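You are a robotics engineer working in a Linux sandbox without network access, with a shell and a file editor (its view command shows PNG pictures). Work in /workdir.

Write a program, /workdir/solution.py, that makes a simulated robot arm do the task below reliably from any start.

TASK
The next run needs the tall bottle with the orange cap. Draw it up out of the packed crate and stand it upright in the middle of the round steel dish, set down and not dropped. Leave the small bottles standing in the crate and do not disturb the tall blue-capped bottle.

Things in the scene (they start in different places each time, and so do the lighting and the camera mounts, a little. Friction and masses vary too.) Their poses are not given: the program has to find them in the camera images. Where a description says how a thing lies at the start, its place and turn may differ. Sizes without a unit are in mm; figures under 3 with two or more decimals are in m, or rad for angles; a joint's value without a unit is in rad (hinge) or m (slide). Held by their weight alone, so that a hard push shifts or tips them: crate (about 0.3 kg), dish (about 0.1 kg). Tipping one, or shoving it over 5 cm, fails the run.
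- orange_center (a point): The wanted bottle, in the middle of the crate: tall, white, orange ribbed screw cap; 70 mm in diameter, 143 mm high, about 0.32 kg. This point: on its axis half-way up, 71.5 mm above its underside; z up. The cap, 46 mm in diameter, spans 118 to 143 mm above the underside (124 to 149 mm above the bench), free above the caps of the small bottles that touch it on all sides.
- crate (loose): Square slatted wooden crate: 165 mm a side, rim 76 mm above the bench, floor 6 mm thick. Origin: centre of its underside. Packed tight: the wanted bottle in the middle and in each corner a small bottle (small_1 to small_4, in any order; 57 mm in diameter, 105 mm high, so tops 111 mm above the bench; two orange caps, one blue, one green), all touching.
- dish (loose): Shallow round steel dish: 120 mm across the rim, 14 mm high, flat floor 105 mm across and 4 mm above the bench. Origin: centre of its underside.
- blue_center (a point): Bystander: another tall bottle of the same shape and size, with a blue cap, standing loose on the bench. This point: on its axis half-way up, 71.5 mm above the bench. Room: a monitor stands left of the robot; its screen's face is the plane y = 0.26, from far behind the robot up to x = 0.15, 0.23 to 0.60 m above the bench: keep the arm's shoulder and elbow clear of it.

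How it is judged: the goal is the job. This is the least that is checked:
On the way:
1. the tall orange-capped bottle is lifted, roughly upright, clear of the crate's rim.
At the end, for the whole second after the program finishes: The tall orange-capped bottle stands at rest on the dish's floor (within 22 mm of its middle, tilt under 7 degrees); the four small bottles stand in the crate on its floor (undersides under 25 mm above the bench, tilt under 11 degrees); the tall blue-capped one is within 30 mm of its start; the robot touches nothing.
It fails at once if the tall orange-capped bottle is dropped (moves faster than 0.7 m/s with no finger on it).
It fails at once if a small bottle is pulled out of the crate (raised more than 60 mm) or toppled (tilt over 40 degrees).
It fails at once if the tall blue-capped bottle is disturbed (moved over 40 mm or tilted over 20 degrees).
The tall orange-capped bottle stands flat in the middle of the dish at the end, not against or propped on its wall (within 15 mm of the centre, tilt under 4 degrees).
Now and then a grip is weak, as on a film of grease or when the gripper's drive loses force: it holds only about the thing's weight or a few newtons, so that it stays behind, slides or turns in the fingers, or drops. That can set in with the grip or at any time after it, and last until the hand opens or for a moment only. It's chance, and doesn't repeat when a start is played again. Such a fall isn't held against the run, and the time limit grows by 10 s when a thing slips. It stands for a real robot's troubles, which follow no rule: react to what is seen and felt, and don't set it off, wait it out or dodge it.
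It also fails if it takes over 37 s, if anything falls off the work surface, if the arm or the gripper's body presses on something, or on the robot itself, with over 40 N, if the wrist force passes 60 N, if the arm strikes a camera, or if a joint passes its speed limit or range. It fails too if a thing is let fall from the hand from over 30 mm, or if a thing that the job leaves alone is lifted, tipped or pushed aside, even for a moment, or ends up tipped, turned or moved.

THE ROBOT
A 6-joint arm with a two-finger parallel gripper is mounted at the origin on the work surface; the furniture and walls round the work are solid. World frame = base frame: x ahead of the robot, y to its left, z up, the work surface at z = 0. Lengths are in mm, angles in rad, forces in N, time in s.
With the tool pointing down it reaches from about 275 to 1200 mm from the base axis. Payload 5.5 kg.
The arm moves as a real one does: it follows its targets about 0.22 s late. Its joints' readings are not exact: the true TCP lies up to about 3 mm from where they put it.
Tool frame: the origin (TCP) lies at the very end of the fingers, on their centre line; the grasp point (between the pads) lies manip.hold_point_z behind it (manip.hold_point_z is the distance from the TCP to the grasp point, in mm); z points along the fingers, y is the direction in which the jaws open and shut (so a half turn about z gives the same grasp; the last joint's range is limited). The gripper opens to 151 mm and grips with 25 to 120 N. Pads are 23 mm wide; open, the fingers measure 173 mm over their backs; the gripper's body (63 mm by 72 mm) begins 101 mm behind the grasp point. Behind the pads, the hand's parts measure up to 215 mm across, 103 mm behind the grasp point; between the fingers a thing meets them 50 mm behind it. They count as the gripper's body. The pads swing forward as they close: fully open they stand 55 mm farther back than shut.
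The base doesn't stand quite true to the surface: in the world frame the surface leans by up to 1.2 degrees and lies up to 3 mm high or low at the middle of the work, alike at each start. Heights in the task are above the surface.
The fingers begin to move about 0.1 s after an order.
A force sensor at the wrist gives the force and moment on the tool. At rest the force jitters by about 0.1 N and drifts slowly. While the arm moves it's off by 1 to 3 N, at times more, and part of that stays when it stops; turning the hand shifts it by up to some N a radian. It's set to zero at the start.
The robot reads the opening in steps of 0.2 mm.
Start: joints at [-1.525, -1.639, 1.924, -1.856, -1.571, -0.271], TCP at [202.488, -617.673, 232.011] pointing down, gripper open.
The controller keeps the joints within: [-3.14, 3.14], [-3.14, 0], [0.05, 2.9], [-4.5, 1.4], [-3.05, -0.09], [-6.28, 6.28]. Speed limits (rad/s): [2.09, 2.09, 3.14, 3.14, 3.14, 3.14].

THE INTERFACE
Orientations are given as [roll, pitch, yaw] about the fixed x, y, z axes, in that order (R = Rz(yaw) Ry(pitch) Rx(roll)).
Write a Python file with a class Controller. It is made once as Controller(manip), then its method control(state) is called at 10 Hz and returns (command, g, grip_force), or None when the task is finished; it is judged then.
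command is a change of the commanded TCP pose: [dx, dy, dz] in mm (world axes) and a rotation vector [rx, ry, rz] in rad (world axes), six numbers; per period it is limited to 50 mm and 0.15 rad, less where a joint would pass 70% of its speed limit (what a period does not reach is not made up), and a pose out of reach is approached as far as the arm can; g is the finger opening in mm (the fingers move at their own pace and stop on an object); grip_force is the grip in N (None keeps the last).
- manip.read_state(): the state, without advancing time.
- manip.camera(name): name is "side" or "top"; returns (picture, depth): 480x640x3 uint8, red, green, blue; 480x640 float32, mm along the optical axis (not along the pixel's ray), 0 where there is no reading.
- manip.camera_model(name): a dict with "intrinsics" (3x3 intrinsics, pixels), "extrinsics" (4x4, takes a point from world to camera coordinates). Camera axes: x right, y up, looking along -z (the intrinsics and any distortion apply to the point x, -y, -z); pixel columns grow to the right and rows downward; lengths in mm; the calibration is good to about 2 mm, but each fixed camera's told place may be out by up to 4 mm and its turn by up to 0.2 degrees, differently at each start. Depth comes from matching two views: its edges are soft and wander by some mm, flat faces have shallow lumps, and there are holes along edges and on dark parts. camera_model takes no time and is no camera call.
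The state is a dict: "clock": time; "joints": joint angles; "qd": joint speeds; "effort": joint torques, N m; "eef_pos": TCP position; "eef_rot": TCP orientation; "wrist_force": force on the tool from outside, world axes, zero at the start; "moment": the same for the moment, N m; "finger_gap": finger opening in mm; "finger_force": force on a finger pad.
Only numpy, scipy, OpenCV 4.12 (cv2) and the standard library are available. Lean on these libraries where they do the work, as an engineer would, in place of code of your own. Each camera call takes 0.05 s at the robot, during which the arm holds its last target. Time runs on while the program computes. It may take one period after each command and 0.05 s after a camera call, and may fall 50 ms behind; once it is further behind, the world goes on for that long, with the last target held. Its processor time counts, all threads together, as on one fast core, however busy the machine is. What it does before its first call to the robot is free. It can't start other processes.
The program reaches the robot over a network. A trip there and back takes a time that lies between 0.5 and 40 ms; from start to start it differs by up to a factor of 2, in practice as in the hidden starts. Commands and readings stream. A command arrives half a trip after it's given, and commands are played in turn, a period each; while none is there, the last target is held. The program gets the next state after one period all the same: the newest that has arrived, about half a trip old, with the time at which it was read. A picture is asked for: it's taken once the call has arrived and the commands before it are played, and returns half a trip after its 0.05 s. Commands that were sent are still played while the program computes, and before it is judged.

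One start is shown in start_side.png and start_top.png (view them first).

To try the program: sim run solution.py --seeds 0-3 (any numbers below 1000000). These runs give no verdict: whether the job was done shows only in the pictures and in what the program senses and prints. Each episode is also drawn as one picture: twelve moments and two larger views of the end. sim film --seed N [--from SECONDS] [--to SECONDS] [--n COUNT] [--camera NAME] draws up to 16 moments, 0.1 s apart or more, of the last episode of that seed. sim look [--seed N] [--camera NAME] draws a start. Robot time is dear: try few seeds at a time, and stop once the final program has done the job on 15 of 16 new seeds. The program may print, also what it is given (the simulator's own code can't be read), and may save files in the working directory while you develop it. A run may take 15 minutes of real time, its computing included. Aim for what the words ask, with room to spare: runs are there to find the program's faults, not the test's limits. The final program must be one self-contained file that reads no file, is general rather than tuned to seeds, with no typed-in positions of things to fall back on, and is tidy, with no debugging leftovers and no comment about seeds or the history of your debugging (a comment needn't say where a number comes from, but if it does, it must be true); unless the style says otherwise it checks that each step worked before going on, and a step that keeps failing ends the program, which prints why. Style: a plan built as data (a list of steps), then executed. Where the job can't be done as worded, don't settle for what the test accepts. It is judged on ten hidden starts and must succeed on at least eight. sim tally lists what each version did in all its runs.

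```bash
cd /workdir; ls -la; sim --help; sim run --help; sim film --help; sim look --help; nproc; python3 -c "import sys;print(sys.version)"
```

View /workdir/start_side.png

View /workdir/start_top.png

```text
total 912
drwxr-xr-x  3 agent agent   4096 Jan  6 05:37 .
drwxr-xr-x 23 root  root    4096 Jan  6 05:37 ..
drwxr-xr-x  2 agent agent   4096 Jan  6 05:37 pics
-rw-r--r--  1 agent agent 418203 Jan  1  1970 start_side.png
-rw-r--r--  1 agent agent 497735 Jan  1  1970 start_top.png
usage: sim [-h] {run,look,film,tally} ...

positional arguments:
  {run,look,film,tally}

options:
  -h, --help            show this help message and exit
usage: sim run [-h] [--seeds SEEDS] [--film] program

positional arguments:
  program

options:
  -h, --help     show this help message and exit
  --seeds SEEDS
  --film
usage: sim film [-h] [--seed SEED] [--from START] [--to STOP] [--n N]
                [--camera CAMERA]

options:
  -h, --help       show this help message and exit
  --seed SEED
  --from START
  --to STOP
  --n N
  --camera CAMERA
usage: sim look [-h] [--seed SEED] [--camera CAMERA]

options:
  -h, --help       show this help message and exit
  --seed SEED
  --camera CAMERA
4
3.13.15 (main, Aug  5 2026, 12:25:43) [GCC 15.3.0]
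```

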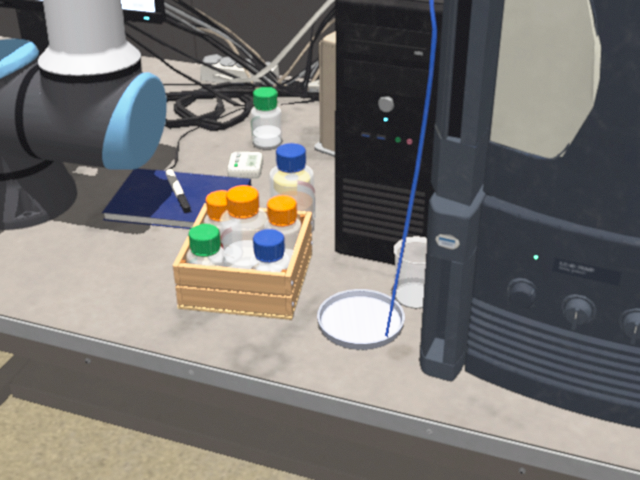

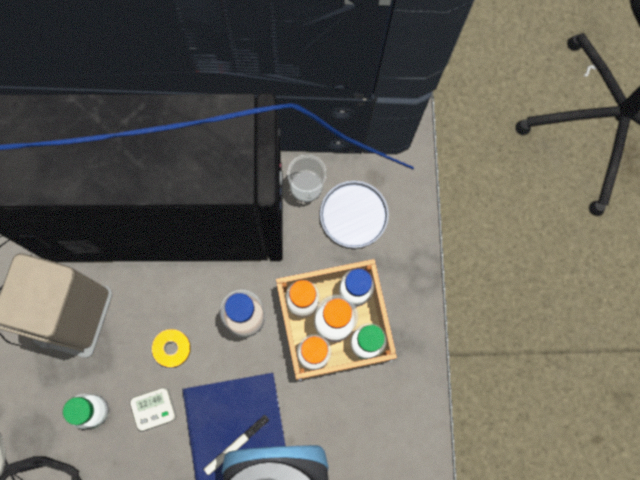

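```bash
cd /workdir; mkdir -p data; cat > grab.py <<'E'
import numpy as np, pickle, time, os
class Controller:
    def __init__(s, m):
        s.m=m
    def control(s, st):
        d={'st':st,'hp':s.m.hold_point_z}
        for c in ('top','side'):
            d[c]=[s.m.camera(c) for _ in range(3)]; d[c+'_m']=s.m.camera_model(c)
        n=len(os.listdir('data'))
        fn='data/%d_%d.pkl'%(time.time()*1000, os.getpid())
        pickle.dump(d,open(fn,'wb'))
        print(fn, st, d['hp'], d['top_m'], d['side_m'], [a for a in dir(s.m) if a[0]!='_'])
        return None
E
sim run grab.py --seeds 0-5; ls data pics
```

```text
seed 0: ran (1.65 s)
  peaks (forces smoothed over 0.04 s; joint_speed as a share of its limit): {'wrist_N': 0.04, 'joint_speed': 0.0}
  printed:
    data/1799215651891_869.pkl {'clock': 0.0, 'joints': array([-1.52500721, -1.63870379,  1.92421377, -1.8562973 , -1.57080089,
           -0.27101896]), 'qd': array([ 3.91525373e-04, -3.04528769e-04, -1.58134637e-03, -9.60906081e-05,
           -1.26868001e-03,  7.90219427e-05]), 'effort': array([ 1.83549534e-02, -3.92018915e+01, -4.73678451e+01, -4.57311619e+00,
            1.32219790e-02,  2.84490899e-03]), 'eef_pos': array([ 202.48286193, -617.66509736,  232.00372563]), 'eef_rot': array([ 3.14159067e+00,  9.89554064e-06, -1.25398825e+00]), 'wrist_force': array([0., 0., 0.]), 'moment': array([-6.73817462e-05, -9.48082696e-04,  5.73505083e-04]), 'finger_force': 0.0, 'finger_gap': 150.72} 18.0 {'intrinsics': array([[804.92038264,   0.        , 310.62391746],
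           [  0.        , 804.92038264, 247.36542152],
           [  0.        ,   0.        ,   1.        ]]), 'extrinsics': array([[ 3.98406056e-03, -9.99971023e-01, -6.48700246e-03,
            -3.21943693e+01],
           [ 9.83435559e-01,  2.74245909e-03,  1.81237359e-01,
            -5.67425867e+02],
           [-1.81214317e-01, -7.10160951e-03,  9.83417988e-01,
            -1.28891495e+03],
           [ 0.00000000e+00,  0.00000000e+00,  0.00000000e+00,
             1.00000000e+00]])} {'intrinsics': array([[929.13774176,   0.        , 308.96026681],
           [  0.        , 929.13774176, 241.01500685],
           [  0.        ,   0.        ,   1.        ]]), 'extrinsics': array([[ 9.40268659e-01,  3.39703452e-01, -2.22803435e-02,
            -4.89785056e+02],
           [-1.69863473e-01,  5.24870893e-01,  8.34060517e-01,
             5.40400617e+01],
           [ 2.95027541e-01, -7.80456347e-01,  5.51222859e-01,
            -1.55315879e+03],
           [ 0.00000000e+00,  0.00000000e+00,  0.00000000e+00,
             1.00000000e+00]])} ['Unreachable', 'camera', 'camera_model', 'hold_point_z', 'read_state']
seed 1: ran (1.64 s)
  peaks (forces smoothed over 0.04 s; joint_speed as a share of its limit): {'wrist_N': 0.04, 'joint_speed': 0.0}
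  printed:
    data/1799215651743_870.pkl {'clock': 0.0, 'joints': array([-1.52499849, -1.6386958 ,  1.9242016 , -1.85630599, -1.57079842,
           -0.27099588]), 'qd': array([-0.00026631,  0.0001592 , -0.00144104,  0.00026024,  0.00056188,
            0.00090906]), 'effort': array([ 1.99031053e-02, -3.92112531e+01, -4.73643117e+01, -4.57205597e+00,
            2.11110167e-02,  6.63745780e-03]), 'eef_pos': array([ 202.48972581, -617.67397584,  232.00788697]), 'eef_rot': array([ 3.14158960e+00, -3.15274254e-06, -1.25400261e+00]), 'wrist_force': array([0., 0., 0.]), 'moment': array([0.01098882, 0.00732546, 0.00414071]), 'finger_force': 0.0, 'finger_gap': 150.72} 18.0 {'intrinsics': array([[804.92038264,   0.        , 310.62391746],
           [  0.        , 804.92038264, 247.36542152],
           [  0.        ,   0.        ,   1.        ]]), 'extrinsics': array([[-1.91293342e-02, -9.99809131e-01, -3.97114566e-03,
            -3.95190412e+01],
           [ 9.87435406e-01, -1.95154359e-02,  1.56813478e-01,
            -5.38090384e+02],
           [-1.56861045e-01, -9.21512410e-04,  9.87620253e-01,
            -1.29901241e+03],
           [ 0.00000000e+00,  0.00000000e+00,  0.00000000e+00,
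             1.00000000e+00]])} {'intrinsics': array([[929.13774176,   0.        , 308.96026681],
           [  0.        , 929.13774176, 241.01500685],
           [  0.        ,   0.        ,   1.        ]]), 'extrinsics': array([[ 9.32171484e-01,  3.61749531e-01, -1.39140703e-02,
            -4.83297917e+02],
           [-1.97153001e-01,  5.39516956e-01,  8.18567131e-01,
             8.95858051e+01],
           [ 3.03623153e-01, -7.60301737e-01,  5.74242327e-01,
            -1.57261427e+03],
           [ 0.00000000e+00,  0.00000000e+00,  0.00000000e+00,
             1.00000000e+00]])} ['Unreachable', 'camera', 'camera_model', 'hold_point_z', 'read_state']
seed 2: ran (1.65 s)
  peaks (forces smoothed over 0.04 s; joint_speed as a share of its limit): {'wrist_N': 0.04, 'joint_speed': 0.0}
  printed:
    data/1799215651722_872.pkl {'clock': 0.0, 'joints': array([-1.52498674, -1.6386955 ,  1.92420722, -1.85629812, -1.57080791,
           -0.27098888]), 'qd': array([-3.84942248e-04, -4.34735180e-04, -2.37619732e-05,  6.43054361e-04,
            1.00936329e-04, -6.20465471e-04]), 'effort': array([ 1.83806002e-02, -3.92175461e+01, -4.73681241e+01, -4.57325851e+00,
            1.38697748e-02, -5.15333525e-03]), 'eef_pos': array([ 202.49290168, -617.66550032,  232.00300714]), 'eef_rot': array([ 3.14158415e+00,  1.26680581e-05, -1.25399786e+00]), 'wrist_force': array([0., 0., 0.]), 'moment': array([-0.00016869,  0.00159644,  0.00120386]), 'finger_force': 0.0, 'finger_gap': 150.72} 18.0 {'intrinsics': array([[804.92038264,   0.        , 310.62391746],
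           [  0.        , 804.92038264, 247.36542152],
           [  0.        ,   0.        ,   1.        ]]), 'extrinsics': array([[-2.87755632e-02, -9.99451015e-01, -1.64206140e-02,
            -2.61324175e+01],
           [ 9.84056718e-01, -3.12090921e-02,  1.75095310e-01,
            -5.52463533e+02],
           [-1.75511658e-01, -1.11203494e-02,  9.84414545e-01,
            -1.31810127e+03],
           [ 0.00000000e+00,  0.00000000e+00,  0.00000000e+00,
             1.00000000e+00]])} {'intrinsics': array([[929.13774176,   0.        , 308.96026681],
           [  0.        , 929.13774176, 241.01500685],
           [  0.        ,   0.        ,   1.        ]]), 'extrinsics': array([[ 9.40842680e-01,  3.38346430e-01, -1.83506238e-02,
            -5.15070719e+02],
           [-1.70851013e-01,  5.20461779e-01,  8.36617874e-01,
             3.79818016e+01],
           [ 2.92617470e-01, -7.83990580e-01,  5.47479485e-01,
            -1.56877245e+03],
           [ 0.00000000e+00,  0.00000000e+00,  0.00000000e+00,
             1.00000000e+00]])} ['Unreachable', 'camera', 'camera_model', 'hold_point_z', 'read_state']
seed 3: ran (1.65 s)
  peaks (forces smoothed over 0.04 s; joint_speed as a share of its limit): {'wrist_N': 0.04, 'joint_speed': 0.0}
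  printed:
    data/1799215651636_873.pkl {'clock': 0.0, 'joints': array([-1.52499521, -1.63869707,  1.9241985 , -1.85629911, -1.57078668,
           -0.27100048]), 'qd': array([-0.00054161,  0.00046681, -0.00052459,  0.00083242, -0.00066341,
           -0.00039707]), 'effort': array([ 1.24053637e-02, -3.92281190e+01, -4.73697325e+01, -4.56524908e+00,
            1.72386663e-02, -1.03455475e-03]), 'eef_pos': array([ 202.49639356, -617.67202174,  232.00993019]), 'eef_rot': array([-3.14158372e+00, -3.88230918e-06, -1.25399473e+00]), 'wrist_force': array([0., 0., 0.]), 'moment': array([-0.00865089,  0.00135497,  0.00659479]), 'finger_force': 0.0, 'finger_gap': 150.72} 18.0 {'intrinsics': array([[804.92038264,   0.        , 310.62391746],
           [  0.        , 804.92038264, 247.36542152],
           [  0.        ,   0.        ,   1.        ]]), 'extrinsics': array([[-1.24937693e-02, -9.99810177e-01, -1.49504153e-02,
            -3.36621116e+01],
           [ 9.86393046e-01, -1.47745383e-02,  1.63739033e-01,
            -5.50861664e+02],
           [-1.63928837e-01, -1.27012680e-02,  9.86390396e-01,
            -1.31729492e+03],
           [ 0.00000000e+00,  0.00000000e+00,  0.00000000e+00,
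             1.00000000e+00]])} {'intrinsics': array([[929.13774176,   0.        , 308.96026681],
           [  0.        , 929.13774176, 241.01500685],
           [  0.        ,   0.        ,   1.        ]]), 'extrinsics': array([[ 9.38704939e-01,  3.44316043e-01,  1.67182380e-02,
            -5.13042675e+02],
           [-2.06358429e-01,  5.22421204e-01,  8.27340489e-01,
             8.14017243e+01],
           [ 2.76132641e-01, -7.80078553e-01,  5.61451882e-01,
            -1.55476528e+03],
           [ 0.00000000e+00,  0.00000000e+00,  0.00000000e+00,
             1.00000000e+00]])} ['Unreachable', 'camera', 'camera_model', 'hold_point_z', 'read_state']
seed 4: ran (1.67 s)
  peaks (forces smoothed over 0.04 s; joint_speed as a share of its limit): {'wrist_N': 0.04, 'joint_speed': 0.0}
  printed:
    data/1799215656825_914.pkl {'clock': 0.0, 'joints': array([-1.52499643, -1.63869543,  1.92420475, -1.85629211, -1.5707966 ,
           -0.27100108]), 'qd': array([-0.00018814,  0.00021677, -0.00089928, -0.0001248 , -0.00091455,
            0.00030531]), 'effort': array([ 1.71355573e-02, -3.92230854e+01, -4.73697645e+01, -4.57042740e+00,
            7.48513749e-03, -3.91746572e-03]), 'eef_pos': array([ 202.49138892, -617.66624034,  232.00388917]), 'eef_rot': array([-3.14158929e+00,  1.31175177e-05, -1.25399536e+00]), 'wrist_force': array([0., 0., 0.]), 'moment': array([ 0.0015346 , -0.00287021,  0.01343119]), 'finger_force': 0.0, 'finger_gap': 150.72} 18.0 {'intrinsics': array([[804.92038264,   0.        , 310.62391746],
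           [  0.        , 804.92038264, 247.36542152],
           [  0.        ,   0.        ,   1.        ]]), 'extrinsics': array([[-3.11698883e-02, -9.99499414e-01, -5.41841761e-03,
            -3.50279271e+01],
           [ 9.82644213e-01, -3.16351403e-02,  1.82782843e-01,
            -5.73955935e+02],
           [-1.82862757e-01,  3.72944096e-04,  9.83138379e-01,
            -1.28148522e+03],
           [ 0.00000000e+00,  0.00000000e+00,  0.00000000e+00,
             1.00000000e+00]])} {'intrinsics': array([[929.13774176,   0.        , 308.96026681],
           [  0.        , 929.13774176, 241.01500685],
           [  0.        ,   0.        ,   1.        ]]), 'extrinsics': array([[ 9.33056202e-01,  3.59417686e-01,  1.50017109e-02,
            -5.00980271e+02],
           [-2.14308157e-01,  5.21886719e-01,  8.25655053e-01,
             7.72619210e+01],
           [ 2.88925834e-01, -7.73597557e-01,  5.63975782e-01,
            -1.56017412e+03],
           [ 0.00000000e+00,  0.00000000e+00,  0.00000000e+00,
             1.00000000e+00]])} ['Unreachable', 'camera', 'camera_model', 'hold_point_z', 'read_state']
seed 5: ran (1.67 s)
  peaks (forces smoothed over 0.04 s; joint_speed as a share of its limit): {'wrist_N': 0.04, 'joint_speed': 0.0}
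  printed:
    data/1799215656832_917.pkl {'clock': 0.0, 'joints': array([-1.52499455, -1.63870468,  1.92420248, -1.85631241, -1.57079494,
           -0.27101204]), 'qd': array([ 1.74318601e-04,  9.95476993e-04, -1.09248015e-03, -5.49230768e-04,
           -1.82290945e-04,  6.40648654e-05]), 'effort': array([ 1.78417227e-02, -3.92361699e+01, -4.73769151e+01, -4.56713690e+00,
            5.56902450e-03,  3.31296376e-03]), 'eef_pos': array([ 202.49362212, -617.67473578,  232.0136356 ]), 'eef_rot': array([ 3.14158909e+00, -1.79891279e-05, -1.25398251e+00]), 'wrist_force': array([0., 0., 0.]), 'moment': array([-0.01292605, -0.00454623, -0.00110277]), 'finger_force': 0.0, 'finger_gap': 150.72} 18.0 {'intrinsics': array([[804.92038264,   0.        , 310.62391746],
           [  0.        , 804.92038264, 247.36542152],
           [  0.        ,   0.        ,   1.        ]]), 'extrinsics': array([[-1.82814421e-02, -9.99797761e-01, -8.38005949e-03,
            -3.51817456e+01],
           [ 9.82035092e-01, -1.95297790e-02,  1.87685018e-01,
            -5.59883052e+02],
           [-1.87810722e-01, -4.79835969e-03,  9.82193519e-01,
            -1.31283976e+03],
           [ 0.00000000e+00,  0.00000000e+00,  0.00000000e+00,
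             1.00000000e+00]])} {'intrinsics': array([[929.13774176,   0.        , 308.96026681],
           [  0.        , 929.13774176, 241.01500685],
           [  0.        ,   0.        ,   1.        ]]), 'extrinsics': array([[ 9.35023529e-01,  3.53942712e-01, -2.13437927e-02,
            -4.96213609e+02],
           [-1.76098619e-01,  5.15766372e-01,  8.38435642e-01,
             4.80472498e+01],
           [ 3.07766595e-01, -7.80198440e-01,  5.44582516e-01,
            -1.57635755e+03],
           [ 0.00000000e+00,  0.00000000e+00,  0.00000000e+00,
             1.00000000e+00]])} ['Unreachable', 'camera', 'camera_model', 'hold_point_z', 'read_state']
6 run
data:
1799215651636_873.pkl
1799215651722_872.pkl
1799215651743_870.pkl
1799215651891_869.pkl
1799215656825_914.pkl
1799215656832_917.pkl

pics:
```

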